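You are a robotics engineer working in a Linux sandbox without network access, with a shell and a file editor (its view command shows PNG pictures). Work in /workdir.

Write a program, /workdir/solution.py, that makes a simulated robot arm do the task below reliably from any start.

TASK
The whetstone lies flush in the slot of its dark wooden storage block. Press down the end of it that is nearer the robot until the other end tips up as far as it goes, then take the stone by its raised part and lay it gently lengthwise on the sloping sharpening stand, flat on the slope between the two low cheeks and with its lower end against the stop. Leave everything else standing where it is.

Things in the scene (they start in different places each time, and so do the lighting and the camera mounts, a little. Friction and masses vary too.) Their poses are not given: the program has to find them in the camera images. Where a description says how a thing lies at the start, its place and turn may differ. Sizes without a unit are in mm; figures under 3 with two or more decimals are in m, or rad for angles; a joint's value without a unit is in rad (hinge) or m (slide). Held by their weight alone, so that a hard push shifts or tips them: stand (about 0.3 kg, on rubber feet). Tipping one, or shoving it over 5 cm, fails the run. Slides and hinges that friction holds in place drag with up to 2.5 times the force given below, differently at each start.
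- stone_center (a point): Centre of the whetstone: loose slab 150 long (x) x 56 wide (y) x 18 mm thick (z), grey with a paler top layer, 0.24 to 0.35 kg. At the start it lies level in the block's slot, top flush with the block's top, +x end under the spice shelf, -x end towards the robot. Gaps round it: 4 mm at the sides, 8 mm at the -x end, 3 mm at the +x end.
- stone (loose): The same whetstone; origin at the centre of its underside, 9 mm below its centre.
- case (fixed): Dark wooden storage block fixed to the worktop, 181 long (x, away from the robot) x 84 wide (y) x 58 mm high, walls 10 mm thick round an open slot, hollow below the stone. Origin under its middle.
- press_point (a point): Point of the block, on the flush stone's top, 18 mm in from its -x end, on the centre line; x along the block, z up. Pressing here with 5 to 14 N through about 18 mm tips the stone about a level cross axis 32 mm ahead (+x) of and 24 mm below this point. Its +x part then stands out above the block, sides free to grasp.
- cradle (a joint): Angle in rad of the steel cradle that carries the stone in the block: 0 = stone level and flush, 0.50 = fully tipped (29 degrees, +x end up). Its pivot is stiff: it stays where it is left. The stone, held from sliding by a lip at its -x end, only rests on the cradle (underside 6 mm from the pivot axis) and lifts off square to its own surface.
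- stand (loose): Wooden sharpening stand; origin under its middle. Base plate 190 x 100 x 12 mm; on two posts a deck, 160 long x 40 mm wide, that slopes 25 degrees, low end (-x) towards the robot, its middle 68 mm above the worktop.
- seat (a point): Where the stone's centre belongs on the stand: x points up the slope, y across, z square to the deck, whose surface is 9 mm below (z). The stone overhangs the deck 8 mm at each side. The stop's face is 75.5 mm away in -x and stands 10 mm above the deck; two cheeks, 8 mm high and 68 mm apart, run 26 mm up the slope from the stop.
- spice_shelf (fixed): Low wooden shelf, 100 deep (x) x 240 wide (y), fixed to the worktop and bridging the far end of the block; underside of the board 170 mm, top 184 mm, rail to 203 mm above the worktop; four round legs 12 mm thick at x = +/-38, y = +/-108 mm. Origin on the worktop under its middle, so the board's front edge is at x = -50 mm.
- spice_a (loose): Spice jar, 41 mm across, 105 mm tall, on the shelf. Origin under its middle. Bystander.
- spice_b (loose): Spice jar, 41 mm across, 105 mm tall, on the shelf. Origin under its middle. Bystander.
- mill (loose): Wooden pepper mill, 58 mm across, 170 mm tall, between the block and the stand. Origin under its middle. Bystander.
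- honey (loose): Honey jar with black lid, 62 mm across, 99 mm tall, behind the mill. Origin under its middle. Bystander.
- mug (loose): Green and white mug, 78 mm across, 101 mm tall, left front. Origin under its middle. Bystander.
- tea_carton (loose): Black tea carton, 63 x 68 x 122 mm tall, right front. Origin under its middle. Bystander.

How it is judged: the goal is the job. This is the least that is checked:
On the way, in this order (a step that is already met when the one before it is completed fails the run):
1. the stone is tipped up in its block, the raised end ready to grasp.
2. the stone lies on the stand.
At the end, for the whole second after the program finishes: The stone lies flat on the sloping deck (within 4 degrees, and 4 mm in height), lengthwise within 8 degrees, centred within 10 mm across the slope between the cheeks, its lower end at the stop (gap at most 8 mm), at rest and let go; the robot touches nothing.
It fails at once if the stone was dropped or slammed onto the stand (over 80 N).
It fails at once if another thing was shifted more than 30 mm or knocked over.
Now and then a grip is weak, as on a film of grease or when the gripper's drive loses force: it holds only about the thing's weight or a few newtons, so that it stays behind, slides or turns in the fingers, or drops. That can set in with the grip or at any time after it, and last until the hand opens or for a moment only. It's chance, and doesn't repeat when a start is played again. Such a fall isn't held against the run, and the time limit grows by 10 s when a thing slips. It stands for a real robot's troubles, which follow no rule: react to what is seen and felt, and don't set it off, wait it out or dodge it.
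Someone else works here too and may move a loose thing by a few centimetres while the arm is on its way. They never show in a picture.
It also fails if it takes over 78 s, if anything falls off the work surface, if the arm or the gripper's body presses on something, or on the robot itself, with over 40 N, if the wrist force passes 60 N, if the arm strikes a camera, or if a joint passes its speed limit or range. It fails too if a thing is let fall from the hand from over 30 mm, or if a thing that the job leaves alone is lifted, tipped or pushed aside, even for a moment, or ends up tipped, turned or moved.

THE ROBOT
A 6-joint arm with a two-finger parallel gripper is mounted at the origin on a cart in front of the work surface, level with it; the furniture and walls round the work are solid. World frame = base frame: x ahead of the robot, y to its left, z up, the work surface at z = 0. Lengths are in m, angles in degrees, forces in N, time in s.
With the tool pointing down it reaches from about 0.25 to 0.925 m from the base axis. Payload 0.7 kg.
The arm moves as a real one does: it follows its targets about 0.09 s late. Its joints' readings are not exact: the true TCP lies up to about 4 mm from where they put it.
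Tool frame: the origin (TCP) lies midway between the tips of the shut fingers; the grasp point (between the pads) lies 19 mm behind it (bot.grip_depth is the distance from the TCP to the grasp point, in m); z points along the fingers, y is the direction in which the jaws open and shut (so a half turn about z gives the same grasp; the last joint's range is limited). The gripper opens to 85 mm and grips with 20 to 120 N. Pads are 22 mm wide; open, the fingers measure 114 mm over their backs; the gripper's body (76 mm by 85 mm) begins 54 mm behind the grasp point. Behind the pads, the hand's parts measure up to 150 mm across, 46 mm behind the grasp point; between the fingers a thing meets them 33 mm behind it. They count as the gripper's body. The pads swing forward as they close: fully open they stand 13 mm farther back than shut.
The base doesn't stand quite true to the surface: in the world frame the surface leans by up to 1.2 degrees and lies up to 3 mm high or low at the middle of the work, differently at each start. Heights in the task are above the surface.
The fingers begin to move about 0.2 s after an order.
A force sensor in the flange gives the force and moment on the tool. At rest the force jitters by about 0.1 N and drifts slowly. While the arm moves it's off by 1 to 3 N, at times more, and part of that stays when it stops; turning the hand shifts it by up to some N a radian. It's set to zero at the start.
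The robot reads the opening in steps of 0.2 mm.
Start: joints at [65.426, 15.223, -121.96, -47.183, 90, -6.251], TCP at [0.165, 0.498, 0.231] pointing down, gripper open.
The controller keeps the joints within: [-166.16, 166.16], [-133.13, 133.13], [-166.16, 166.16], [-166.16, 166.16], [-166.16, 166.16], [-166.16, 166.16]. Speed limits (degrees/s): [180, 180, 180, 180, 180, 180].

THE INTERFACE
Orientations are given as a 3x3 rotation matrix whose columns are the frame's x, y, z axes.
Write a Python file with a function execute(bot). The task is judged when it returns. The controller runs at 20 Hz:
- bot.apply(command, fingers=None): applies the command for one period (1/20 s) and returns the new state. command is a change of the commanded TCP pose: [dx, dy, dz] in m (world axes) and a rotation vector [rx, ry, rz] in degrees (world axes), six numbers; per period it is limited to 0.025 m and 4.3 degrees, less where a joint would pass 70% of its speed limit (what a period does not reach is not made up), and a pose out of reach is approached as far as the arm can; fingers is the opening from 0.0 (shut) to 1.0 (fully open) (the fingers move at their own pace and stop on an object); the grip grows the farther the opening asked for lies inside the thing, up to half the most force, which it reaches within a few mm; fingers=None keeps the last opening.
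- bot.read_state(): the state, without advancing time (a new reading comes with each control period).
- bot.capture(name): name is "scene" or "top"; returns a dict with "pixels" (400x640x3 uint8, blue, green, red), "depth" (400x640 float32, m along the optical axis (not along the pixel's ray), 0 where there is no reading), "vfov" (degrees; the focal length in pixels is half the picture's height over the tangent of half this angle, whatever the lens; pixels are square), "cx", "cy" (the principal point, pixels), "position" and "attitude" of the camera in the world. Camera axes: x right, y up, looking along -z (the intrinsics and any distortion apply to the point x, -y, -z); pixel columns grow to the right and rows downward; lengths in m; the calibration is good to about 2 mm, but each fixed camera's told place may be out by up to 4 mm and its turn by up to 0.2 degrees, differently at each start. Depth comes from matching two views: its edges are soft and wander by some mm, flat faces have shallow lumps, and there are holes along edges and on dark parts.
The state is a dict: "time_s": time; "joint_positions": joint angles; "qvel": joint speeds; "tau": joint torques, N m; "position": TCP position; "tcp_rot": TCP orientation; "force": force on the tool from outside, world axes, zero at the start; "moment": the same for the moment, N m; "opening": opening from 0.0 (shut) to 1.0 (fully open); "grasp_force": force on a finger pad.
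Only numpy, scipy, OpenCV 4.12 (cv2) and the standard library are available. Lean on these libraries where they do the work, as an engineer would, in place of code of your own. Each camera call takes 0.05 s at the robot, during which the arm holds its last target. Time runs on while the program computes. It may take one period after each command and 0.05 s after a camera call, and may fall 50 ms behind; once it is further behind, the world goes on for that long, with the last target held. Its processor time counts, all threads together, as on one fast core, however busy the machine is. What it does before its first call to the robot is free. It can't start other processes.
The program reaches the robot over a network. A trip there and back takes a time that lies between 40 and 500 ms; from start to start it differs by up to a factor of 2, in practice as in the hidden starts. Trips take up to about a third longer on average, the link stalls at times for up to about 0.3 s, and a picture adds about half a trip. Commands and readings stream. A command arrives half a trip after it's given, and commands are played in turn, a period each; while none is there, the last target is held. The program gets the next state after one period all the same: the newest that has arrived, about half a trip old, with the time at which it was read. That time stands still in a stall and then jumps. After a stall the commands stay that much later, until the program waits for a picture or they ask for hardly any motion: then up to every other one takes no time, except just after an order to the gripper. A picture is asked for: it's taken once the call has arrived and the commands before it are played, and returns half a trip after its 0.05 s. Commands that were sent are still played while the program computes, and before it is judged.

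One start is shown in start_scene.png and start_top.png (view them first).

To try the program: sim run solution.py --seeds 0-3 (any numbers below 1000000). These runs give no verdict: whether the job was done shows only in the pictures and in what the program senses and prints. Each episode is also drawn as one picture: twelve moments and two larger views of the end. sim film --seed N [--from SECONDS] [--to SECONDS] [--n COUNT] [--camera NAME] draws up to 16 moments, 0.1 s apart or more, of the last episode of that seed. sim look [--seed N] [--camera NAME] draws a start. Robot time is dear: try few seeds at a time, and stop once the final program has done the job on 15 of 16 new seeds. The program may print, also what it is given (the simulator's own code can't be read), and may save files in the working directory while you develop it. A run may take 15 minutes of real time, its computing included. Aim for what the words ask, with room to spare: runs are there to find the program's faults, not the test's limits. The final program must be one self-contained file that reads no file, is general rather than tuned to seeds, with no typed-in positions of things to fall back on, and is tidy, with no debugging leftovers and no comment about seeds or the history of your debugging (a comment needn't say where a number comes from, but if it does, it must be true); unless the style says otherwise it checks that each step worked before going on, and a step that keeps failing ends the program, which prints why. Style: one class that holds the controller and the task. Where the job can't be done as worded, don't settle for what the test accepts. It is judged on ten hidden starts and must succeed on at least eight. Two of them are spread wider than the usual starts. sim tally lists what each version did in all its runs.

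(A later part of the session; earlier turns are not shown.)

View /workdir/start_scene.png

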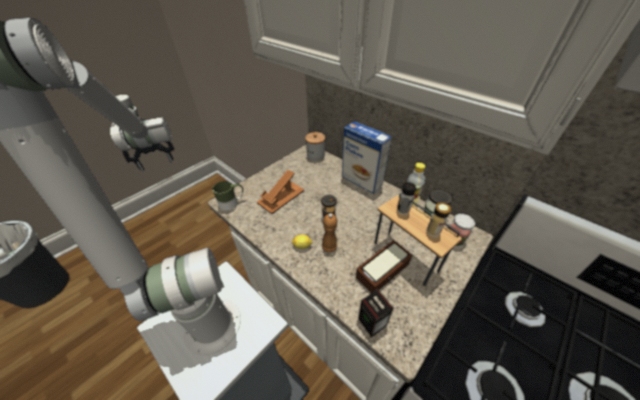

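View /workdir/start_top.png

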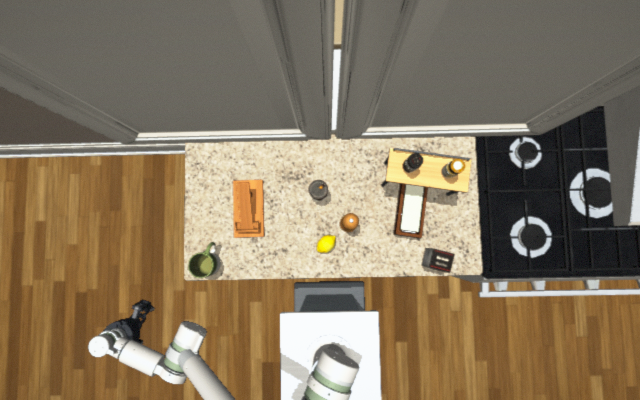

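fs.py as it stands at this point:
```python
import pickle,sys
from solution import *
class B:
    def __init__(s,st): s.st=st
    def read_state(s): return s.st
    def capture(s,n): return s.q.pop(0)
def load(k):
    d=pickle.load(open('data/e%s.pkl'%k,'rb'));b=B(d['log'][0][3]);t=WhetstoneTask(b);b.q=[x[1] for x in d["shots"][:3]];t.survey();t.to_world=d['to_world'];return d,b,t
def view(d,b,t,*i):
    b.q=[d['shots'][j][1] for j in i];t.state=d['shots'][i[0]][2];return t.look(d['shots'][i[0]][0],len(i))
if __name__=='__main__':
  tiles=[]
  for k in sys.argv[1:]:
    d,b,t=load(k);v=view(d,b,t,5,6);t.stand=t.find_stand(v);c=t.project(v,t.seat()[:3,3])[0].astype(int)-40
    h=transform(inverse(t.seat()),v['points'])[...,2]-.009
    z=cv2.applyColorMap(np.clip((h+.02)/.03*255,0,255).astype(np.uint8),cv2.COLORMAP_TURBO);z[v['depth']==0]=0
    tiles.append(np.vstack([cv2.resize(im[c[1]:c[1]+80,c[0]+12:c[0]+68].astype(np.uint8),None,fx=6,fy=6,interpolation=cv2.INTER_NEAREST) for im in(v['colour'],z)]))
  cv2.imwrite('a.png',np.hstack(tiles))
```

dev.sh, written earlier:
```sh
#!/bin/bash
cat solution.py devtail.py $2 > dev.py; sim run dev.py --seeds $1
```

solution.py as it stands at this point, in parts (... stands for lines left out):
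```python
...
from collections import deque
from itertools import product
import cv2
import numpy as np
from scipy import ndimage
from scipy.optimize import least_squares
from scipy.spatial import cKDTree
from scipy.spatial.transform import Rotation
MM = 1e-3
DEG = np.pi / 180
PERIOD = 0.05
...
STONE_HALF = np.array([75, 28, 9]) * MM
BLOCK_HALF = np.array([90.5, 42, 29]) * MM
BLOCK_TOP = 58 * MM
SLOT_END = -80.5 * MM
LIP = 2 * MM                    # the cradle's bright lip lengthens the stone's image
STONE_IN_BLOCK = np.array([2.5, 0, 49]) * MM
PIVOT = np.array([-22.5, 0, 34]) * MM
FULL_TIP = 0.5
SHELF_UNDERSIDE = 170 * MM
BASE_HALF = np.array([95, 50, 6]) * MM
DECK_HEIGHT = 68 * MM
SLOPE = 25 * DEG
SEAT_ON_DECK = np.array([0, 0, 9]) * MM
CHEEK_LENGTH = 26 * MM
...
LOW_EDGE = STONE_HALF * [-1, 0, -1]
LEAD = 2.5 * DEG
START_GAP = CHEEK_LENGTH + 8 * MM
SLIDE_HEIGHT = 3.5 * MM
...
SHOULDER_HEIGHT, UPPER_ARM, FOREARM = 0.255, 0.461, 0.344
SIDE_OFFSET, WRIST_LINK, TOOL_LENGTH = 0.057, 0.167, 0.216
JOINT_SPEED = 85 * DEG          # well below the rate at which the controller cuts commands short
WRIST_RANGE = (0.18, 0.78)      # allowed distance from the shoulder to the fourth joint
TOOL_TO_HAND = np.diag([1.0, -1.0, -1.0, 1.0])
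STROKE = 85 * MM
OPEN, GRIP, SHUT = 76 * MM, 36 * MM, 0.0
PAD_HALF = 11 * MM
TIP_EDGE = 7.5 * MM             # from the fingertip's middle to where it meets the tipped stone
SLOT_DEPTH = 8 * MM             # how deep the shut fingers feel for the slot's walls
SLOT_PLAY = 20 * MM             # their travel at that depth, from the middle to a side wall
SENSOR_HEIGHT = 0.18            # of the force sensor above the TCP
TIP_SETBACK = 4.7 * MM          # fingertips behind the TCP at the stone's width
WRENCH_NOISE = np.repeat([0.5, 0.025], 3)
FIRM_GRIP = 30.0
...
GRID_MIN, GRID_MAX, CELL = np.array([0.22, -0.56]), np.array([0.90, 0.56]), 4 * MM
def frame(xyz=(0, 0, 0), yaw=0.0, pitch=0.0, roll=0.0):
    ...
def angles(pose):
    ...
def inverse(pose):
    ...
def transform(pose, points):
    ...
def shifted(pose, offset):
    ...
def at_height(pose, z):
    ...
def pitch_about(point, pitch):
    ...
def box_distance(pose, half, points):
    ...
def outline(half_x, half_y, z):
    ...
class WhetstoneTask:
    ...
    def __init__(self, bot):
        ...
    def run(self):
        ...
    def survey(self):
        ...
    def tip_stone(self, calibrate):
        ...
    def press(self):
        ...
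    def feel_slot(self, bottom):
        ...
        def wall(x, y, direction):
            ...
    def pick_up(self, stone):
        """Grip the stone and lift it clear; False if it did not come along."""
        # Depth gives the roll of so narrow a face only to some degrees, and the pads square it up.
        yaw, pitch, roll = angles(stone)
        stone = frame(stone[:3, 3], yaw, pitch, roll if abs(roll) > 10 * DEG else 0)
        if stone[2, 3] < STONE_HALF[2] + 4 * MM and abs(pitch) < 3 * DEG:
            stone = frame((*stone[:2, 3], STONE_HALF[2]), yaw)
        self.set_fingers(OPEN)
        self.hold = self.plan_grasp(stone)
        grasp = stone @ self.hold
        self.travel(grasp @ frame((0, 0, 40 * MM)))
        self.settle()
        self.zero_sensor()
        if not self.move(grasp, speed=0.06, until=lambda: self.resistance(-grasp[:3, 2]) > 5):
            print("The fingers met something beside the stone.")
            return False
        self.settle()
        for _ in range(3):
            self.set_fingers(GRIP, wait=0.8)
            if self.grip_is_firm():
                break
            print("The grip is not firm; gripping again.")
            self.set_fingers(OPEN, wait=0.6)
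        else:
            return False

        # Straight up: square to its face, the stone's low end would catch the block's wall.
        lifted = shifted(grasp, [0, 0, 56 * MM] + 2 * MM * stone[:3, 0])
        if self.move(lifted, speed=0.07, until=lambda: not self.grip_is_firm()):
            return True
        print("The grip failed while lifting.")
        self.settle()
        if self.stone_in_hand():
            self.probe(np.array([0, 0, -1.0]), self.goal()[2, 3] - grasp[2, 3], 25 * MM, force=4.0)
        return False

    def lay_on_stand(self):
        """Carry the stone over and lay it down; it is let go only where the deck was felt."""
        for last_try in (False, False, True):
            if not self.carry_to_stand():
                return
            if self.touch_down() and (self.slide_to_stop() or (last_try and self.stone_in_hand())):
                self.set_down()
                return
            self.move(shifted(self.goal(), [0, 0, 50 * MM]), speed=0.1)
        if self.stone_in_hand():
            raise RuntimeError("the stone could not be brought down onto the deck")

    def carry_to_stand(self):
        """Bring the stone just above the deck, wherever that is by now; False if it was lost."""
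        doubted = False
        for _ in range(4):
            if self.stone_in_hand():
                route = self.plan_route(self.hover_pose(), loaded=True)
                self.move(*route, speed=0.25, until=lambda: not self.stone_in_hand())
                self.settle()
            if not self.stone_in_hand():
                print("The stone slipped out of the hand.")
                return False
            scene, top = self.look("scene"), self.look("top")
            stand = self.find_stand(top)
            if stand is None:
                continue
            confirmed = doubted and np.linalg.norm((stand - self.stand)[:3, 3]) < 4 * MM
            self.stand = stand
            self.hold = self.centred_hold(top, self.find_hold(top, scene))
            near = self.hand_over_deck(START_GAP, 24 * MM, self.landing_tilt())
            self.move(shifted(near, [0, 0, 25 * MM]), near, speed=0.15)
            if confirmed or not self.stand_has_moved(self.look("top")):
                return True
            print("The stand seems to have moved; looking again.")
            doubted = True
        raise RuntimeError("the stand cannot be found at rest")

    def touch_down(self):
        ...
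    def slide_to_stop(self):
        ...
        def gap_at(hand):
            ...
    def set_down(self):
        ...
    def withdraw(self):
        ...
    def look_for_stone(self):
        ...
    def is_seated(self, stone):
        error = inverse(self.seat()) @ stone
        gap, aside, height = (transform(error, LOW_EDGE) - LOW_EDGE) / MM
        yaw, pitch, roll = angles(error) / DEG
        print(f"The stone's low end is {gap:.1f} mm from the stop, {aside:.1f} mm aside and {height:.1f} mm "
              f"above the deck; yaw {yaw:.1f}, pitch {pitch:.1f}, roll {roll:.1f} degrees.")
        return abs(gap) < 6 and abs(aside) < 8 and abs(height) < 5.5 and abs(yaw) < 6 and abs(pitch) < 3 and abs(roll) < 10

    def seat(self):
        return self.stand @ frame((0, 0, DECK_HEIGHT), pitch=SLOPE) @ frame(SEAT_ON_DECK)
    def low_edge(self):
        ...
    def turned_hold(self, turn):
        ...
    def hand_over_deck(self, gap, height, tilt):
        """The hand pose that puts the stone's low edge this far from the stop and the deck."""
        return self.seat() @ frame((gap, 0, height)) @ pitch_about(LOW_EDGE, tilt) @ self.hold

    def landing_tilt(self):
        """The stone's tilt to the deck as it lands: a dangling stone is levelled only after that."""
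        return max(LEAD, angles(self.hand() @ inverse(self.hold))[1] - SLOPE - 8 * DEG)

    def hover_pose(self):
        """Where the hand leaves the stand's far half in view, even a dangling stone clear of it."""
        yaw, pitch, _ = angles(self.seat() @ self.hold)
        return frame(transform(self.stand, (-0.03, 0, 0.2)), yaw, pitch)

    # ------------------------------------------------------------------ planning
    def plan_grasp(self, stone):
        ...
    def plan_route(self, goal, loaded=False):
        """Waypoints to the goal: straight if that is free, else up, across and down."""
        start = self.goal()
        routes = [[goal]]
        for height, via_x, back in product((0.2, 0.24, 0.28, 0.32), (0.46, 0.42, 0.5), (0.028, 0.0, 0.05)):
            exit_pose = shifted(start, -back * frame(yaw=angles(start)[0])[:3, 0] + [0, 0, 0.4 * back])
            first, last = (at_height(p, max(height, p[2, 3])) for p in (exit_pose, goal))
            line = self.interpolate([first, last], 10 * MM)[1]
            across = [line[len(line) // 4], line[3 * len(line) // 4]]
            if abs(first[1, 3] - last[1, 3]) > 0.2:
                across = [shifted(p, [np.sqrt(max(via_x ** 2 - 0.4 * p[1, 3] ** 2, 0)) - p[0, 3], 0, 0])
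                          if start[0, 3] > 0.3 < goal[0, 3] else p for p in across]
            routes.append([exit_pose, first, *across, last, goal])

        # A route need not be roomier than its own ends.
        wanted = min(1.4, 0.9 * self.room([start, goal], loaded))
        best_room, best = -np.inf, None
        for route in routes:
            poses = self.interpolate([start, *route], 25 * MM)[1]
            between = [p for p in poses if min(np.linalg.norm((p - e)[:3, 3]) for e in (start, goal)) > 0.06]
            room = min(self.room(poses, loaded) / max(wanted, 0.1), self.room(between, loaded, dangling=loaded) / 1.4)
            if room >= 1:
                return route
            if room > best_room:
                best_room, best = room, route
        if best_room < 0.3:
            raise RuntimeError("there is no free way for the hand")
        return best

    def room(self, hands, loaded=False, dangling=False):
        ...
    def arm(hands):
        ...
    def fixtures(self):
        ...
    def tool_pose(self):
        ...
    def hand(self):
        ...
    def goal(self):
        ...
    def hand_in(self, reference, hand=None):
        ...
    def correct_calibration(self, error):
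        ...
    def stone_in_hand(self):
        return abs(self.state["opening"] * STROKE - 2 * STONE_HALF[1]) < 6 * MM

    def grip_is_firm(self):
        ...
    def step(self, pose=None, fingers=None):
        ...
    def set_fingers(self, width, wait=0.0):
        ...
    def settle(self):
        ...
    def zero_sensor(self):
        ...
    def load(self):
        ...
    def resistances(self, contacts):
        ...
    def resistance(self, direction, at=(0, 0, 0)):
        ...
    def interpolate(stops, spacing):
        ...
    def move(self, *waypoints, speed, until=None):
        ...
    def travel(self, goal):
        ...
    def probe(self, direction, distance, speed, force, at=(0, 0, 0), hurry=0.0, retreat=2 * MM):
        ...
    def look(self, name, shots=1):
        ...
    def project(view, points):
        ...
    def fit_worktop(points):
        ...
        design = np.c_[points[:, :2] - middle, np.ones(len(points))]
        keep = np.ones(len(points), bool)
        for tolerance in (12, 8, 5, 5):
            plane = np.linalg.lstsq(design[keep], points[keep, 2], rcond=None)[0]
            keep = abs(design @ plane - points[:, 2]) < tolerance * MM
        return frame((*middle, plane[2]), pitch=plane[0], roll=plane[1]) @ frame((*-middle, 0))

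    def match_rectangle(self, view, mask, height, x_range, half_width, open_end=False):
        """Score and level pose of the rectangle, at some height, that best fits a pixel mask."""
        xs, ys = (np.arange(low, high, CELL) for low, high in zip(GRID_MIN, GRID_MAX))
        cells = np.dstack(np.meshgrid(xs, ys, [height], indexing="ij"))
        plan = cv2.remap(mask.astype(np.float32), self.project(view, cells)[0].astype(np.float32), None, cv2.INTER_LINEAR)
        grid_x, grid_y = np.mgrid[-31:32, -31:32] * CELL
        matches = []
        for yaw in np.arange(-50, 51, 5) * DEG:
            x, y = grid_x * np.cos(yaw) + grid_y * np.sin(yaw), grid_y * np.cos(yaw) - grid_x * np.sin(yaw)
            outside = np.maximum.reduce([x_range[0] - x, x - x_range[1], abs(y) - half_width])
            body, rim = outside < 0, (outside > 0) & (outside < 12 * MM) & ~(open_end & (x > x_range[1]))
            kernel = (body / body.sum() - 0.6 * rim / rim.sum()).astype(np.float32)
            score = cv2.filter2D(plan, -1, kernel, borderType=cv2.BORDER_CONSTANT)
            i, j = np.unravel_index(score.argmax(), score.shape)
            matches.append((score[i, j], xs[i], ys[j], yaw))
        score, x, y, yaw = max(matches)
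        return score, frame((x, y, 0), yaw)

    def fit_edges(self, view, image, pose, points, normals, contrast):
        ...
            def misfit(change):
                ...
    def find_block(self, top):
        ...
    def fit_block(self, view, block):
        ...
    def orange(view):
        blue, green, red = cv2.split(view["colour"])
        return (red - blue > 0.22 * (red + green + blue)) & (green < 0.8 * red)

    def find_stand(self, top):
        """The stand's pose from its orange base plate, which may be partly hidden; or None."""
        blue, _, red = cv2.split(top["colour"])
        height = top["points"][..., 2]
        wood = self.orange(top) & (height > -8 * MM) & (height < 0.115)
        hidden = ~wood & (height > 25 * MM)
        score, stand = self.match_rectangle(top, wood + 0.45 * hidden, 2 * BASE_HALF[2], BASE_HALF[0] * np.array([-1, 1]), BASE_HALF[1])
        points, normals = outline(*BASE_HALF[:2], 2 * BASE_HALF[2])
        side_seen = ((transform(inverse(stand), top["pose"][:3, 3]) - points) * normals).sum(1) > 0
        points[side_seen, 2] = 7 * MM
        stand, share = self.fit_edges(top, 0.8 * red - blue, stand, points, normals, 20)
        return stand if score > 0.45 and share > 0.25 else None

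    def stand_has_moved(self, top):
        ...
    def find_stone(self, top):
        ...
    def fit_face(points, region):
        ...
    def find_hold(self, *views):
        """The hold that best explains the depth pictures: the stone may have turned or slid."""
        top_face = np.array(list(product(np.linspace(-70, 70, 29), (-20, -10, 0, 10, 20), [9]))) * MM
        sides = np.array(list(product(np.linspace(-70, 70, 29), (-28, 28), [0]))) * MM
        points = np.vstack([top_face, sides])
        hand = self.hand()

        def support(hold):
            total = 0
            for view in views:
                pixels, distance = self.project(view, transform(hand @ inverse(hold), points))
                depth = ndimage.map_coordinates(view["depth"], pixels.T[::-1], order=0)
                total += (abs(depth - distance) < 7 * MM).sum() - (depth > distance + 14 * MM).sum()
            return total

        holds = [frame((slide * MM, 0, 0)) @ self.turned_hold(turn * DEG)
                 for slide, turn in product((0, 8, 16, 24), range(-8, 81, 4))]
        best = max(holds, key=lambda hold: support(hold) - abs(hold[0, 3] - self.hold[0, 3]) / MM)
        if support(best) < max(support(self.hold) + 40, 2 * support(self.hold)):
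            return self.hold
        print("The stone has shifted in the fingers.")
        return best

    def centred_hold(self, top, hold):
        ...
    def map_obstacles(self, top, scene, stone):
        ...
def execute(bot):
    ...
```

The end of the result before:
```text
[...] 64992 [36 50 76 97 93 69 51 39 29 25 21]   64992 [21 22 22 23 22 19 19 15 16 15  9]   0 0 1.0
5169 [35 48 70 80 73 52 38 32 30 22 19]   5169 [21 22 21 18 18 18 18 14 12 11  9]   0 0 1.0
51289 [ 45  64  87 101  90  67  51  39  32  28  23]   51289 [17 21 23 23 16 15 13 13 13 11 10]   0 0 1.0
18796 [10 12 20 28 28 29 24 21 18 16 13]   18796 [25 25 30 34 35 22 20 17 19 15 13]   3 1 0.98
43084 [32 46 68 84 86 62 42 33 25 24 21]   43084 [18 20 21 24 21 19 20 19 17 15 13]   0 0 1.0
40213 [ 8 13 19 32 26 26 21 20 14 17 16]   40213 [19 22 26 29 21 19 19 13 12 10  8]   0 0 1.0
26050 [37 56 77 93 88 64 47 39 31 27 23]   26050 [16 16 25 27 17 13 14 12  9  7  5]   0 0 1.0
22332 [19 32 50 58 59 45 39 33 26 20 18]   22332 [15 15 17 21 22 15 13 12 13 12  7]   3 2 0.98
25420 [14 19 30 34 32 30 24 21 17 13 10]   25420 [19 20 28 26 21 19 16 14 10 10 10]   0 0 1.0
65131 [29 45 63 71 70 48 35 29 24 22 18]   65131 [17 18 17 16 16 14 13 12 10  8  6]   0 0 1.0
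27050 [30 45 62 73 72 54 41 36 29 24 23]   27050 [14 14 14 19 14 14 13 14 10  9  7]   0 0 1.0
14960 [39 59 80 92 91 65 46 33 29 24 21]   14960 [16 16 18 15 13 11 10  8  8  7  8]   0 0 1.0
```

```bash
cd /workdir; python3 - <<'E'
exec(open('ed.py').read())
span("        def support(hold):",'            return self.hold\n        print("The stone has shifted','''        biases = np.arange(-12, 13, 2) * MM     # each camera's depth may be off as a whole

        def support(hold):
            total = -0.8 * abs(hold[0, 3] - self.hold[0, 3]) / MM
            for view in views:
                pixels, distance = self.project(view, transform(hand @ inverse(hold), points))
                beyond = (ndimage.map_coordinates(view["depth"], pixels.T[::-1], order=0) - distance)[:, None] - biases
                total += (np.maximum(0, 1 - (beyond / (5 * MM)) ** 2) - 0.3 * (beyond > 20 * MM)).sum(0).max()
            return total

        best = max((frame((slide * MM, 0, 0)) @ self.turned_hold(turn * DEG)
                    for slide, turn in product((0, 10, 20), range(-12, 82, 3))), key=support)
        if support(best) < support(self.hold) + 16:
''')
rep("        hand = self.hand()\n\n        biases","        hand = self.hand()\n        biases")
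rep("        return (red - blue > 0.22 * (red + green + blue)) & (green < 0.8 * red)","        return (red - green > 0.07 * (red + green + blue)) & (green > blue)")
rep("half_width, open_end=False):","half_width, open_end=False, near=None):")
rep("        xs, ys = (np.arange(low, high, CELL) for low, high in zip(GRID_MIN, GRID_MAX))\n","""        bounds = (GRID_MIN, GRID_MAX) if near is None else (near[:2, 3] - 0.17, near[:2, 3] + 0.17)
        xs, ys = (np.arange(low, high, CELL) for low, high in zip(*bounds))
""")
span("        wood = self.orange(top) & (height > -8","        points, normals = outline(*BASE_HALF",'''        off_block = box_distance(self.block, BLOCK_HALF * [1, 1, 2], top["points"]) > 5 * MM
        wood = self.orange(top) & (height > -8 * MM) & (height < 0.115) & off_block
        hidden = ~wood & (height > 25 * MM) & off_block
        score, stand = self.match_rectangle(top, wood + 0.45 * hidden, 2 * BASE_HALF[2],
                                            (-BASE_HALF[0], BASE_HALF[0]), BASE_HALF[1], near=self.stand)
''')
rep("stand, points, normals, 20)\n        return stand if score > 0.45 and","stand, points, normals, 12)\n        return stand if score > 0.4 and")
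rep('''        doubted = False
''','''        doubted, back = False, 30 * MM
''')
rep("self.plan_route(self.hover_pose(), loaded=True)","self.plan_route(self.hover_pose(back), loaded=True)")
rep("            if stand is None:\n                continue\n","            if stand is None:\n                back += 30 * MM\n                continue\n")
rep("def hover_pose(self):","def hover_pose(self, back):")
rep("(-0.03, 0, 0.2)","(-back, 0, 0.17 + back)")
save()
E
cat > t9.py <<'E'
from fs import *
import glob,os,io,contextlib,time
np.set_printoptions(suppress=True,precision=1,linewidth=220,legacy='1.25')
for f in sorted(glob.glob('data/e*.pkl'),key=os.path.getmtime)[3:]:
    k=f[6:-4];d,b,t=load(k);S=d['shots'];out=[(t.stand[:2,3]*1e3).round(1).tolist()]
    for i in range(3,len(S)):
        if S[i][0]!='top':continue
        v=view(d,b,t,i)
        if S[i-1][0]=='scene' and i>3 and abs(S[i][2]['opening']*85-55)<4:
            s=t.find_stand(v)
            if s is None: out.append('H None');continue
            t.stand=s;t.hold=S[i][4];sc=view(d,b,t,i-1);t.state=S[i][2]
            with contextlib.redirect_stdout(io.StringIO()): h=t.find_hold(v,sc)
            out.append(('H',(s[:2,3]*1e3).round(1).tolist(),round(angles(s)[0]/DEG,1),round(angles(h)[1]/DEG+8),round(h[0,3]*1e3)))
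        elif abs(S[i][2]['opening']*85-55)<4: out.append(('N',t.stand_has_moved(v)))
        elif i==len(S)-1:
            s=t.find_stand(v);out.append(('E',None if s is None else ((s[:2,3]*1e3).round(1).tolist(),round(angles(s)[0]/DEG,1)),t.find_stone(v) is not None))
    print(k,*out)
E
OMP_NUM_THREADS=1 python3 t9.py
```

```text
60756 [500.5, 328.7]
18841 [481.4, -245.9]
116 [514.1, -210.5] ('H', [500.9, -189.5], -9.5, 0, 31) ('E', ([500.3, -188.8], -9.7), True)
35759 [577.8, 185.0] ('H', [577.8, 185.4], -9.9, 0, 31) ('E', ([576.7, 185.2], -9.7), True)
17202 [459.8, -209.1] ('H', [459.5, -209.7], 9.6, 0, 31) ('E', ([459.5, -209.6], 9.3), True)
26797 [481.8, 335.2] ('H', [481.8, 335.6], -5.0, 0, 31) ('H', [481.4, 339.7], -4.1, 0, -1) ('E', ([493.7, 359.1], 6.2), True)
58990 [494.6, 242.2] ('H', [494.4, 242.5], 9.5, 0, 31) ('N', False) ('E', ([492.9, 241.9], 9.6), True)
44747 [516.2, 153.1] ('H', [516.0, 153.5], -10.8, 0, 31) ('N', False) ('E', ([515.0, 153.6], -10.4), True)
54989 [485.0, -276.4] ('H', [484.9, -276.9], 12.3, 0, 31) ('N', True) ('E', ([466.1, -287.4], 11.7), True)
28767 [449.0, -131.8]
46437 [451.5, 246.4] ('H', [451.2, 247.1], -4.0, 0, 31) ('N', True) ('H', [454.0, 266.6], -6.6, 0, -1) ('N', False) ('E', ([453.4, 266.2], -6.3), True)
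38238 [493.4, -152.9] ('E', ([493.3, -153.0], 6.3), True)
43422 [470.3, 56.8] ('H', [469.6, 57.1], -4.6, 0, 31) ('N', False) ('E', ([470.6, 56.9], -4.6), True)
61372 [487.4, -169.2] ('H', [469.4, -196.0], -14.2, 0, 31) ('N', False) ('H', [471.4, -197.4], -14.4, -8, -1) ('N', False) ('E', ([470.4, -197.2], -14.9), True)
25420 [451.5, 246.4] ('H', [451.1, 247.1], -4.1, 0, 31) ('N', True) ('H', [459.8, 260.1], -4.2, 0, 31) ('N', False) ('E', ([456.9, 260.1], -3.9), True)
18109 [485.0, -276.4] ('H', [485.0, -276.9], 12.3, -6, 30) ('N', True) ('H', [465.9, -287.9], 12.3, -8, 29) ('N', False) ('E', ([463.4, -288.1], 11.2), True)
65131 [449.0, -131.8] ('H', [448.8, -132.0], -11.0, 0, 31) ('N', False) ('E', ([446.0, -131.0], -11.0), True)
14960 [493.4, -152.9] ('H', [492.8, -153.7], 6.7, 0, 31) ('N', False) ('E', ([490.8, -153.1], 6.5), True)
27050 [487.4, -169.2] ('H', [469.5, -195.9], -14.4, 0, 31) ('N', False) ('E', ([467.7, -195.7], -14.3), True)
13412 [473.0, 214.5] ('H', [472.5, 215.2], 2.7, 0, 31) ('N', False) ('E', ([471.9, 214.4], 2.9), True)
64992 [484.7, -203.3] ('H', [503.9, -207.6], 10.5, 0, 31) ('N', False) ('E', ([503.0, -207.8], 10.2), True)
5169 [485.9, -159.0] ('H', [485.7, -159.5], 1.5, 0, 31) ('N', False) ('E', ([484.3, -159.3], 1.1), True)
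60694 [523.2, -280.4] ('H', [553.5, -264.0], 2.5, 0, 45) ('N', False) ('E', ([553.3, -264.4], 2.2), True)
18796 [437.5, 276.3] ('H', [437.3, 276.7], -11.4, 0, 31) ('N', False) ('E', ([435.5, 277.2], -11.0), True)
40213 [491.4, 259.4] ('H', [511.9, 276.6], -8.4, 0, 31) ('N', False) ('E', ([512.2, 277.0], -8.2), True)
43084 [444.8, -193.1] ('H', [444.6, -193.7], 10.0, 0, 31) ('N', False) ('E', ([443.6, -193.5], 9.6), True)
51289 [478.4, -310.1] ('H', [457.2, -294.9], 14.3, 0, 31) ('N', False) ('H', [456.8, -294.8], 14.1, 0, 31) ('E', ([455.9, -295.5], 13.8), True)
26050 [490.8, -297.0] ('H', [458.3, -312.1], -11.5, 0, 31) ('H', [458.4, -312.2], -11.5, 0, 31) ('H', [458.4, -312.2], -11.5, 0, 31) ('H', [458.3, -312.2], -11.4, 0, 31)
22332 [427.0, 176.1] ('H', [426.8, 176.4], 8.0, 0, 31) ('N', False) ('E', ([424.9, 175.8], 8.3), True)
52636 [485.7, 141.2] ('H', [485.5, 141.7], -9.8, -6, 30) ('N', False) ('E', ([483.7, 142.1], -10.0), True)
49963 [485.3, -329.7] ('H', [458.5, -312.4], -8.2, 0, 31) ('N', False) ('H', [459.7, -312.5], -8.1, 1, 32) ('N', False) ('H', [460.4, -312.7], -8.1, 1, 32) ('N', False) ('E', ([462.0, -313.0], -8.5), True)
```

```bash
cd /workdir; cat > inj.py <<'E'

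_step=Dev.step
def _inj(s,pose=None,fingers=None):
    if s.log and 'carry_to_stand' in s.log[-1][0] and not hasattr(s,'t_inj'):
        s.t_inj=s.state['time_s']+0.1+3.6*((s.block[0,3]*1e4)%1);s.done=False
    if hasattr(s,'t_inj') and not s.done and s.state['time_s']>s.t_inj:
        s.done=True;fingers=WIDTH/85;print('  INJECT at',round(s.state['time_s'],1),(s.hand()[:3,3]*1e3).round())
    _step(s,pose,fingers)
Dev.step=_inj
WIDTH=56.0
E
./dev.sh 28-29 inj.py | grep -v -E "printed|cal \["
```

```text
seed 28: ran (43.68 s, 0.47 s of it while the program computed)
  peaks (forces smoothed over 0.04 s; joint_speed as a share of its limit): {'wrist_N': 23.38, 'joint_speed': 0.34}
    LOG 46887
      stand (array([493.5, 296.5]), 13.0) t 0.0
    Tipped the stone by 30 degrees.
      grasp [ 31.   0. -14.] [ 0. -8.  0.] room 1.25 stone [ 565. -163.   59.] [-13.  29.   0.] t 12.2
    The grip is not firm; gripping again.
      INJECT at 19.3 [ 484. -100.  280.]
      stand (array([493.7, 296.9]), 12.6) t 21.5
      hold [ 31.3   0.  -13.7] [ 0. -8.  0.]
      probe none
    The stone did not meet the deck.
      stand (array([493.5, 296.8]), 12.6) t 28.7
      hold [ 31.3   0.  -13.7] [ 0. -8.  0.]
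      probe none
    The stone did not meet the deck.
      stand (array([493.5, 296.9]), 12.6) t 36.0
      hold [ 31.3   0.  -13.7] [ 0. -8.  0.]
      probe none
    The stone did not meet the deck.
    Stopped: the stone could not be brought down onto the deck
seed 29: ran (41.48 s, 0.52 s of it while the program computed)
  peaks (forces smoothed over 0.04 s; joint_speed as a share of its limit): {'wrist_N': 22.87, 'joint_speed': 0.46}
    LOG 6515
      stand (array([454.4, 261.5]), -3.2) t 0.0
    Tipped the stone by 30 degrees.
      grasp [ 31.   0. -14.] [ 0. -8.  0.] room 1.25 stone [ 429. -196.   59.] [-12.  29.   0.] t 11.2
      INJECT at 18.3 [431. 225. 282.]
      stand (array([455.1, 261.6]), -3.3) t 19.0
      hold [ 31.3   0.  -13.7] [ 0. -8.  0.]
      probe none
    The stone did not meet the deck.
      stand (array([455.2, 261.6]), -3.3) t 26.4
      hold [ 31.3   0.  -13.7] [ 0. -8.  0.]
      probe none
    The stone did not meet the deck.
      stand (array([455.1, 261.6]), -3.3) t 33.7
      hold [ 31.3   0.  -13.7] [ 0. -8.  0.]
      probe none
    The stone did not meet the deck.
    Stopped: the stone could not be brought down onto the deck
seed 28 drawn, picture: /workdir/pics/film_45_28.png
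seed 29 drawn, picture: /workdir/pics/film_45_29.png
2 run
```

```bash
cd /workdir; python3 - <<'E'
exec(open('ed.py').read())
rep('''        return abs(self.state["opening"] * STROKE - 2 * STONE_HALF[1]) < 6 * MM
''','''        return abs(self.state["opening"] * STROKE - 2 * STONE_HALF[1]) < 6 * MM and self.state["grasp_force"] > 0.5
''')
span("            if self.stone_in_hand():\n                route","            scene, top = self.look",'''            arrived = self.stone_in_hand() and self.move(*self.plan_route(self.hover_pose(back), loaded=True),
                                                         speed=0.25, until=lambda: not self.stone_in_hand())
            self.settle()
            if not self.stone_in_hand():
                print("The stone slipped out of the hand.")
                return False
            if not arrived:
                continue
''')
rep("        doubted, back = False, 30 * MM\n        for _ in range(4):","        doubted, back = False, 30 * MM\n        for _ in range(5):")
save()
E
sed -i 's/^    _step(s,pose,fingers)/    elif getattr(s,"done",0)==1 and s.state["time_s"]>s.t_inj+DUR: s.done=2;fingers=GRIP\/STROKE\n    _step(s,pose,fingers)/; s/^WIDTH=56.0/WIDTH=56.0;DUR=.5/' inj.py
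./dev.sh 28-33 inj.py | grep -v -E "printed|cal \[|Tipped|drawn"
```

```text
seed 28: ran (45.42 s, 0.97 s of it while the program computed)
  peaks (forces smoothed over 0.04 s; joint_speed as a share of its limit): {'wrist_N': 23.12, 'joint_speed': 0.48}
    LOG 34296
      stand (array([493.5, 296.5]), 13.0) t 0.0
      grasp [ 31.   0. -14.] [ 0. -8.  0.] room 1.25 stone [ 565. -163.   59.] [-13.  29.   0.] t 12.1
      INJECT at 17.8 [ 492. -106.  280.]
    The stone slipped out of the hand.
      release [ -63.9 -259.7  254.7] [-14.    3.3  -6.6] t 18.7
      stand (array([493.6, 296.5]), 12.9) t 21.9
    The stone's low end is -237.2 mm from the stop, -321.3 mm aside and 70.8 mm above the deck; yaw -12.7, pitch -26.0, roll -2.0 degrees.
    The stone is not seated; taking it again.
      grasp [ 46.   0. -10.] [ 0. -0.  0.] room 1.08 stone [336. -85.   9.] [ 2. -0.  0.] t 22.6
      stand (array([493. , 296.9]), 12.6) t 32.1
      hold [46.   0.  -9.7] [ 0. -0.  0.]
      touch [34.1  0.3  2.7] [ 0.33 -0.89  2.95 -0.03  0.14  0.03] t 36.3
      touch [1.5 0.2 6.7] [ 1.42 -0.   -0.3  -0.04 -0.22 -0.  ] t 39.3
      release [2.2 0.4 0.5] [ 0.   0.6 -0. ] t 40.8
      stand (array([492.4, 296.7]), 13.4) t 43.6
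    The stone's low end is 1.4 mm from the stop, -2.9 mm aside and 0.5 mm above the deck; yaw 1.0, pitch -0.8, roll -0.6 degrees.
    The stone lies on the stand.
seed 29: ran (24.93 s, 0.83 s of it while the program computed)
  peaks (forces smoothed over 0.04 s; joint_speed as a share of its limit): {'wrist_N': 22.67, 'joint_speed': 0.46}
    LOG 2179
      stand (array([454.4, 261.5]), -3.2) t 0.0
      grasp [ 31.   0. -14.] [ 0. -8.  0.] room 1.25 stone [ 429. -196.   59.] [-12.  29.   0.] t 11.2
      INJECT at 18.4 [431. 225. 282.]
    The stone slipped out of the hand.
      release [ -1.3   0.6 139.5] [-0.   0.3  0.1] t 19.0
      stand (array([455.1, 261.5]), -3.2) t 22.0
      stand (array([455.1, 261.5]), -3.2) t 22.0
      stand (array([455.1, 261.5]), -3.2) t 22.0
    Stopped: the stand, or the stone lying on a broad face, cannot be seen
seed 30: ran (26.67 s, 0.65 s of it while the program computed)
  peaks (forces smoothed over 0.04 s; joint_speed as a share of its limit): {'wrist_N': 25.74, 'joint_speed': 0.39}
    LOG 14383
      stand (array([451.1, 116.8]), -11.1) t 0.0
      grasp [ 31.   0. -14.] [ 0. -8.  0.] room 1.25 stone [ 544. -182.   59.] [ 1. 29.  0.] t 13.0
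      INJECT at 19.6 [444.  77. 278.]
    The stone slipped out of the hand.
      release [ -2.4   0.9 138.4] [0.1 0.1 0.1] t 20.4
      stand (array([452.5, 116.5]), -11.0) t 23.6
      stand (array([452.5, 116.5]), -11.0) t 23.6
      stand (array([452.5, 116.5]), -11.0) t 23.6
    Stopped: the stand, or the stone lying on a broad face, cannot be seen
seed 31: ran (24.33 s, 0.92 s of it while the program computed)
  peaks (forces smoothed over 0.04 s; joint_speed as a share of its limit): {'wrist_N': 33.33, 'joint_speed': 0.3}
    LOG 32615
      stand (array([ 465.3, -358.3]), -9.4) t 0.0
      grasp [ 31.   0. -14.] [  0. -16.   0.] room 1.1 stone [548. 261.  59.] [-4. 29.  0.] t 11.5
      INJECT at 17.4 [495.  63. 242.]
    The stone slipped out of the hand.
      release [ 22.9 290.2 172.4] [2.  1.9 0.9] t 18.1
      stand (array([ 465.3, -358.3]), -9.4) t 21.5
      stand (array([ 465.5, -358.4]), -9.5) t 21.5
      stand (array([ 465.4, -358.2]), -9.4) t 21.5
    Stopped: the stand, or the stone lying on a broad face, cannot be seen
seed 32: ran (42.08 s, 1.46 s of it while the program computed)
  peaks (forces smoothed over 0.04 s; joint_speed as a share of its limit): {'wrist_N': 30.23, 'joint_speed': 0.36}
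    LOG 49190
      stand (array([ 519.4, -166.5]), 4.8) t 0.0
      grasp [ 31.   0. -14.] [ 0. -8.  0.] room 1.25 stone [455. 255.  59.] [13. 29.  0.] t 10.8
      INJECT at 15.3 [485. 261. 120.]
    The stone slipped out of the hand.
      release [ 25.2 417.7 177.4] [7.4 4.  3.6] t 16.3
      stand (array([ 519.4, -166.5]), 4.8) t 19.0
    The stone's low end is -25.4 mm from the stop, 414.8 mm aside and -8.1 mm above the deck; yaw 6.4, pitch -1.4, roll 3.2 degrees.
    The stone is not seated; taking it again.
      grasp [ 46.   0. -14.] [ 0. -0.  0.] room 1.05 stone [461. 253.  56.] [12. 23.  0.] t 19.7
      stand (array([ 519.1, -167. ]), 5.2) t 29.2
      hold [ 46.    2.4 -13.7] [ 0. -0.  0.]
      touch [33.9  0.3 11.9] [ 0.52 -0.16  1.92  0.05  0.2  -0.04] t 32.0
    An early touch: the stone has turned in the fingers.
      touch [3.4 0.3 9.2] [ 1.83  0.23  0.62  0.04 -0.26 -0.01] t 35.2
      release [ 5.5 -0.   3.9] [ 0.  -0.1 -0.1] t 36.5
      stand (array([ 517.4, -167.6]), 4.8) t 40.2
    The stone's low end is 1.0 mm from the stop, 3.1 mm aside and 5.3 mm above the deck; yaw -0.3, pitch -2.5, roll 4.1 degrees.
    The stone lies on the stand.
seed 33: ran (46.58 s, 0.69 s of it while the program computed)
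  peaks (forces smoothed over 0.04 s; joint_speed as a share of its limit): {'wrist_N': 24.8, 'joint_speed': 0.41}
    LOG 61209
      stand (array([ 482. , -141.5]), 1.2) t 0.0
      grasp [ 31.   0. -14.] [ 0. -8.  0.] room 1.25 stone [537. 217.  59.] [-8. 29.  0.] t 11.6
      INJECT at 17.0 [503. 179. 280.]
    The stone slipped out of the hand.
      release [ 37.  205.  208.7] [-4.6  2.4 -2.2] t 17.8
      stand (array([ 482.6, -142.2]), 1.3) t 20.9
    The stone's low end is -12.6 mm from the stop, 234.8 mm aside and -32.6 mm above the deck; yaw -43.0, pitch -19.6, roll -18.3 degrees.
    The stone is not seated; taking it again.
      grasp [ 38.   0. -10.] [ 0. -0.  0.] room 1.07 stone [470.  44.   9.] [-39.  -0.   0.] t 21.6
      stand (array([ 482.1, -142.6]), 1.6) t 29.9
      hold [38.   1.1 -9.7] [ 0. -0.  0.]
    The stand seems to have moved; looking again.
      stand (array([ 482. , -142.4]), 1.4) t 32.6
      hold [38.   2.  -9.7] [ 0. -0.  0.]
      touch [34.   0.3  3.1] [ 0.38  0.03  2.03  0.07  0.17 -0.03] t 36.7
      touch [1.4 0.3 7. ] [ 1.94  0.11 -1.68  0.02 -0.27  0.03] t 39.6
      release [3.1 0.2 0.9] [ 0.   0.1 -0. ] t 40.9
      stand (array([ 481.5, -142.3]), 1.2) t 44.7
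    The stone's low end is 2.2 mm from the stop, 0.2 mm aside and -0.8 mm above the deck; yaw 0.3, pitch 1.3, roll -3.4 degrees.
    The stone lies on the stand.
6 run
```

```bash
cd /workdir; python3 - <<'E'
import cv2,glob,numpy as np,os
r=[]
for s in range(28,34):
    f=max(glob.glob('pics/film_*_%d.png'%s),key=os.path.getmtime);im=cv2.imread(f)[675:]
    r.append(np.hstack([cv2.resize(im[150:350,130:490],None,fx=1.4,fy=1.4),cv2.resize(im[130:330,780:1100],None,fx=1.4,fy=1.4)]))
cv2.imwrite('a.png',np.vstack([np.hstack(r[i:i+2]) for i in(0,2,4)]))
E
```

View /workdir/a.png

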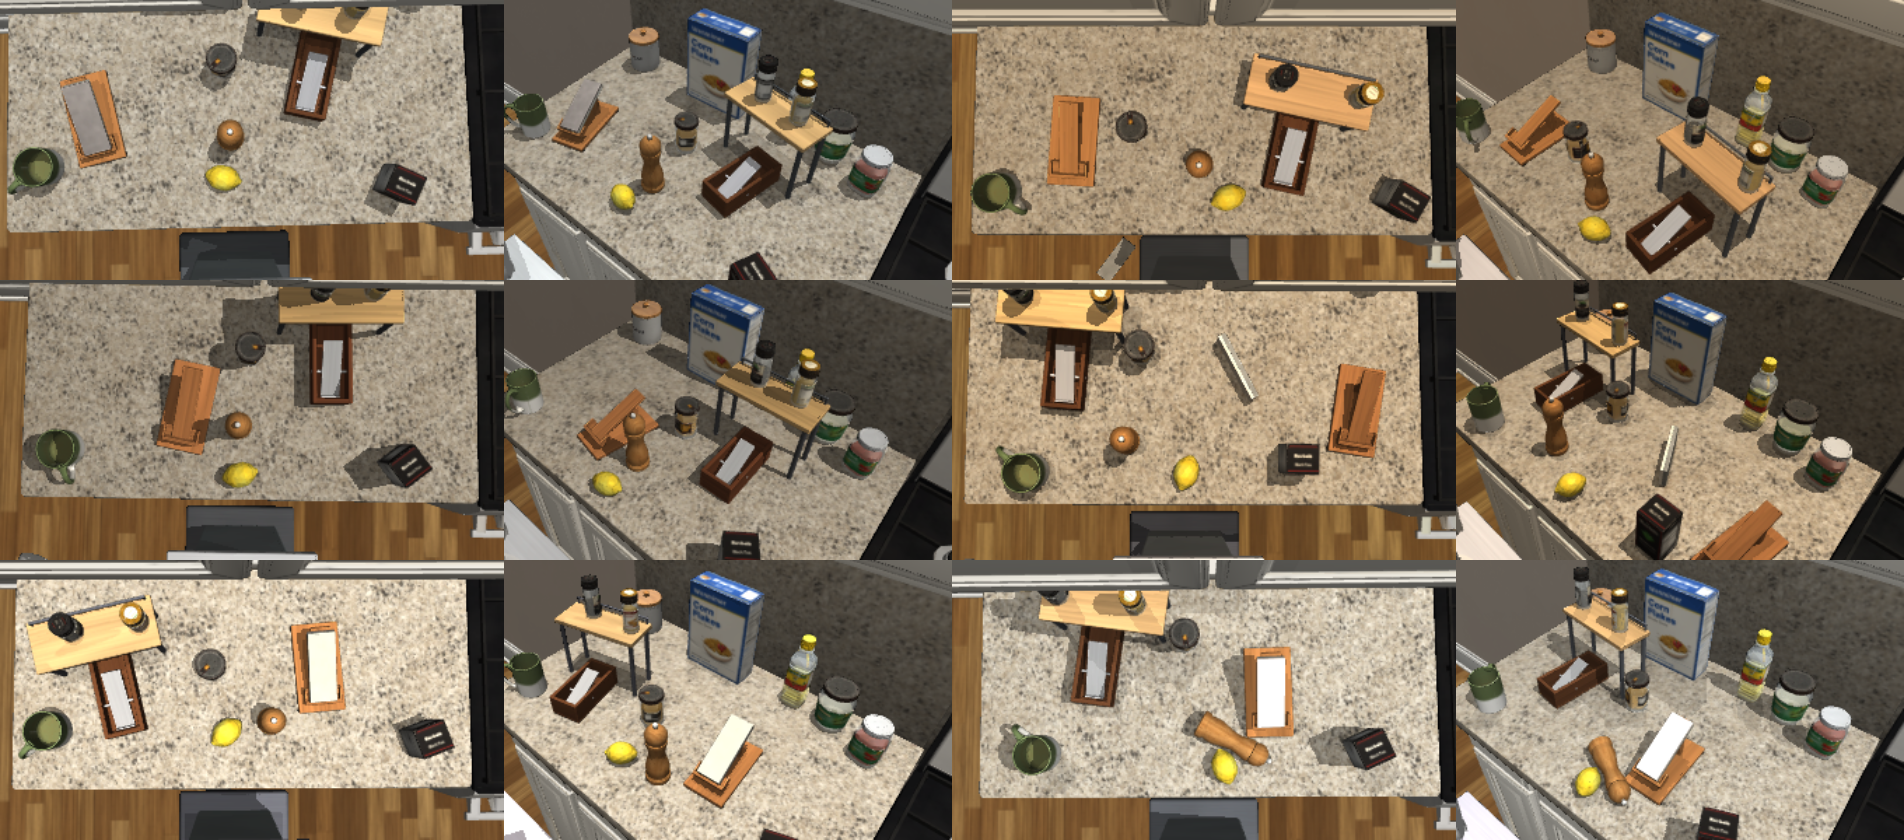

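```bash
cd /workdir; python3 - <<'E'
exec(open('ed.py').read())
rep("(0.46, 0.42, 0.5)","(0.54, 0.5, 0.46, 0.42)")
span("        error = inverse(self.seat()) @ stone\n","    def seat(",'''        error = inverse(self.seat()) @ stone
        gap, aside, _ = (transform(error, LOW_EDGE) - LOW_EDGE) / MM
        height = error[2, 3] / MM
        yaw, pitch, roll = angles(error) / DEG
        print(f"The stone's low end is {gap:.1f} mm from the stop and {aside:.1f} mm aside, its middle {height:.1f} mm "
              f"above the seat; yaw {yaw:.1f}, pitch {pitch:.1f}, roll {roll:.1f} degrees.")
        return -3 < gap < 6 and abs(aside) < 8 and abs(height) < 4.5 and abs(yaw) < 6 and abs(pitch) < 4 and abs(roll) < 11

''')
save()
E
sed -i 's/^WIDTH=.*/WIDTH=55.5;DUR=.5/' inj.py; ./dev.sh 29-32 inj.py | grep -v -E "printed|cal \[|Tipped|drawn"
```

```text
seed 29: ran (32.83 s, 0.91 s of it while the program computed)
  peaks (forces smoothed over 0.04 s; joint_speed as a share of its limit): {'wrist_N': 22.09, 'joint_speed': 0.46}
    LOG 22078
      stand (array([454.4, 261.5]), -3.2) t 0.0
      grasp [ 31.   0. -14.] [ 0. -8.  0.] room 1.25 stone [ 429. -196.   59.] [-12.  29.   0.] t 10.9
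      INJECT at 18.3 [430. 231. 282.]
      stand (array([454.4, 261.7]), -3.3) t 19.0
      hold [ 31.3  -1.9 -13.7] [ 0. -8.  0.]
      touch [33.9  0.3  4.7] [ 1.   -0.2   1.44 -0.09  0.24  0.05] t 23.0
      touch [-2.5  0.3  8.7] [ 1.84 -0.43 -0.54 -0.04 -0.18  0.02] t 26.6
      release [-0.6  0.5  3.4] [-0.  -0.5  0. ] t 28.0
      stand (array([451.1, 262.2]), -2.9) t 31.0
    The stone's low end is 0.4 mm from the stop and 0.2 mm aside, its middle 0.0 mm above the seat; yaw 0.1, pitch -0.6, roll -2.2 degrees.
    The stone lies on the stand.
seed 30: ran (34.34 s, 0.45 s of it while the program computed)
  peaks (forces smoothed over 0.04 s; joint_speed as a share of its limit): {'wrist_N': 26.6, 'joint_speed': 0.35}
    LOG 31631
      stand (array([451.1, 116.8]), -11.1) t 0.0
      grasp [ 31.   0. -14.] [ 0. -8.  0.] room 1.25 stone [ 544. -182.   59.] [ 1. 29.  0.] t 13.1
      INJECT at 19.7 [439. 112. 239.]
      stand (array([450.5, 117.5]), -11.4) t 20.1
      hold [ 31.3   1.  -13.7] [ 0. -8.  0.]
      touch [33.9  0.3  4.9] [ 0.   -0.24  2.69 -0.09  0.27  0.07] t 24.2
      touch [-1.2  0.3  8.9] [ 1.46 -0.8   0.94  0.   -0.25  0.01] t 27.6
      release [-1.2 -0.   5.4] [ 0.   3.2 -0.1] t 29.2
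      stand (array([448.3, 117.1]), -11.0) t 32.4
    The stone's low end is 1.2 mm from the stop and -2.0 mm aside, its middle -0.7 mm above the seat; yaw 0.1, pitch 0.4, roll -5.8 degrees.
    The stone lies on the stand.
seed 31: ran (33.91 s, 0.62 s of it while the program computed)
  peaks (forces smoothed over 0.04 s; joint_speed as a share of its limit): {'wrist_N': 33.63, 'joint_speed': 0.35}; upsets: ['stand was moved 18 mm at 19.1 s']
    LOG 45333
      stand (array([ 465.3, -358.3]), -9.4) t 0.0
      grasp [ 31.   0. -14.] [  0. -16.   0.] room 1.1 stone [548. 261.  59.] [-4. 29.  0.] t 11.4
      INJECT at 17.3 [535.  51. 242.]
      stand (array([ 465.6, -340.6]), -9.0) t 19.4
      hold [ 30.7   0.  -13.5] [  0. -16.   0.]
      touch [33.9  0.3  3.6] [ 0.51  0.41  0.99  0.09  0.23 -0.08] t 23.4
      touch [3.4 0.3 7.5] [ 1.54 -0.4   0.07  0.03 -0.16 -0.04] t 26.1
      release [3.8 0.2 0.7] [-0.   0.1 -0.1] t 27.9
      stand (array([ 466.2, -341.2]), -9.6) t 32.0
    The stone's low end is 0.3 mm from the stop and 0.2 mm aside, its middle -0.8 mm above the seat; yaw 0.1, pitch -1.1, roll 2.1 degrees.
    The stone lies on the stand.
seed 32: ran (32.84 s, 0.77 s of it while the program computed)
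  peaks (forces smoothed over 0.04 s; joint_speed as a share of its limit): {'wrist_N': 29.36, 'joint_speed': 0.35}
    LOG 24063
      stand (array([ 519.4, -166.5]), 4.8) t 0.0
      grasp [ 31.   0. -14.] [ 0. -8.  0.] room 1.25 stone [455. 255.  59.] [13. 29.  0.] t 10.9
      INJECT at 15.6 [485. 261. 120.]
      stand (array([ 519.3, -167. ]), 5.1) t 18.6
      hold [ 31.3   1.6 -13.7] [ 0. -8.  0.]
      touch [33.9  0.2  4.9] [ 0.66  0.69  1.43  0.06  0.19 -0.03] t 22.6
      touch [1.4 0.3 8.8] [ 1.54  0.41 -0.39 -0.02 -0.18  0.  ] t 25.5
      release [0.3 1.3 2. ] [-0.1  0.9  0.1] t 27.1
      stand (array([ 518.3, -166.8]), 4.9) t 30.9
    The stone's low end is 0.6 mm from the stop and 0.4 mm aside, its middle 0.6 mm above the seat; yaw 0.5, pitch -2.4, roll 3.1 degrees.
    The stone lies on the stand.
4 run
```

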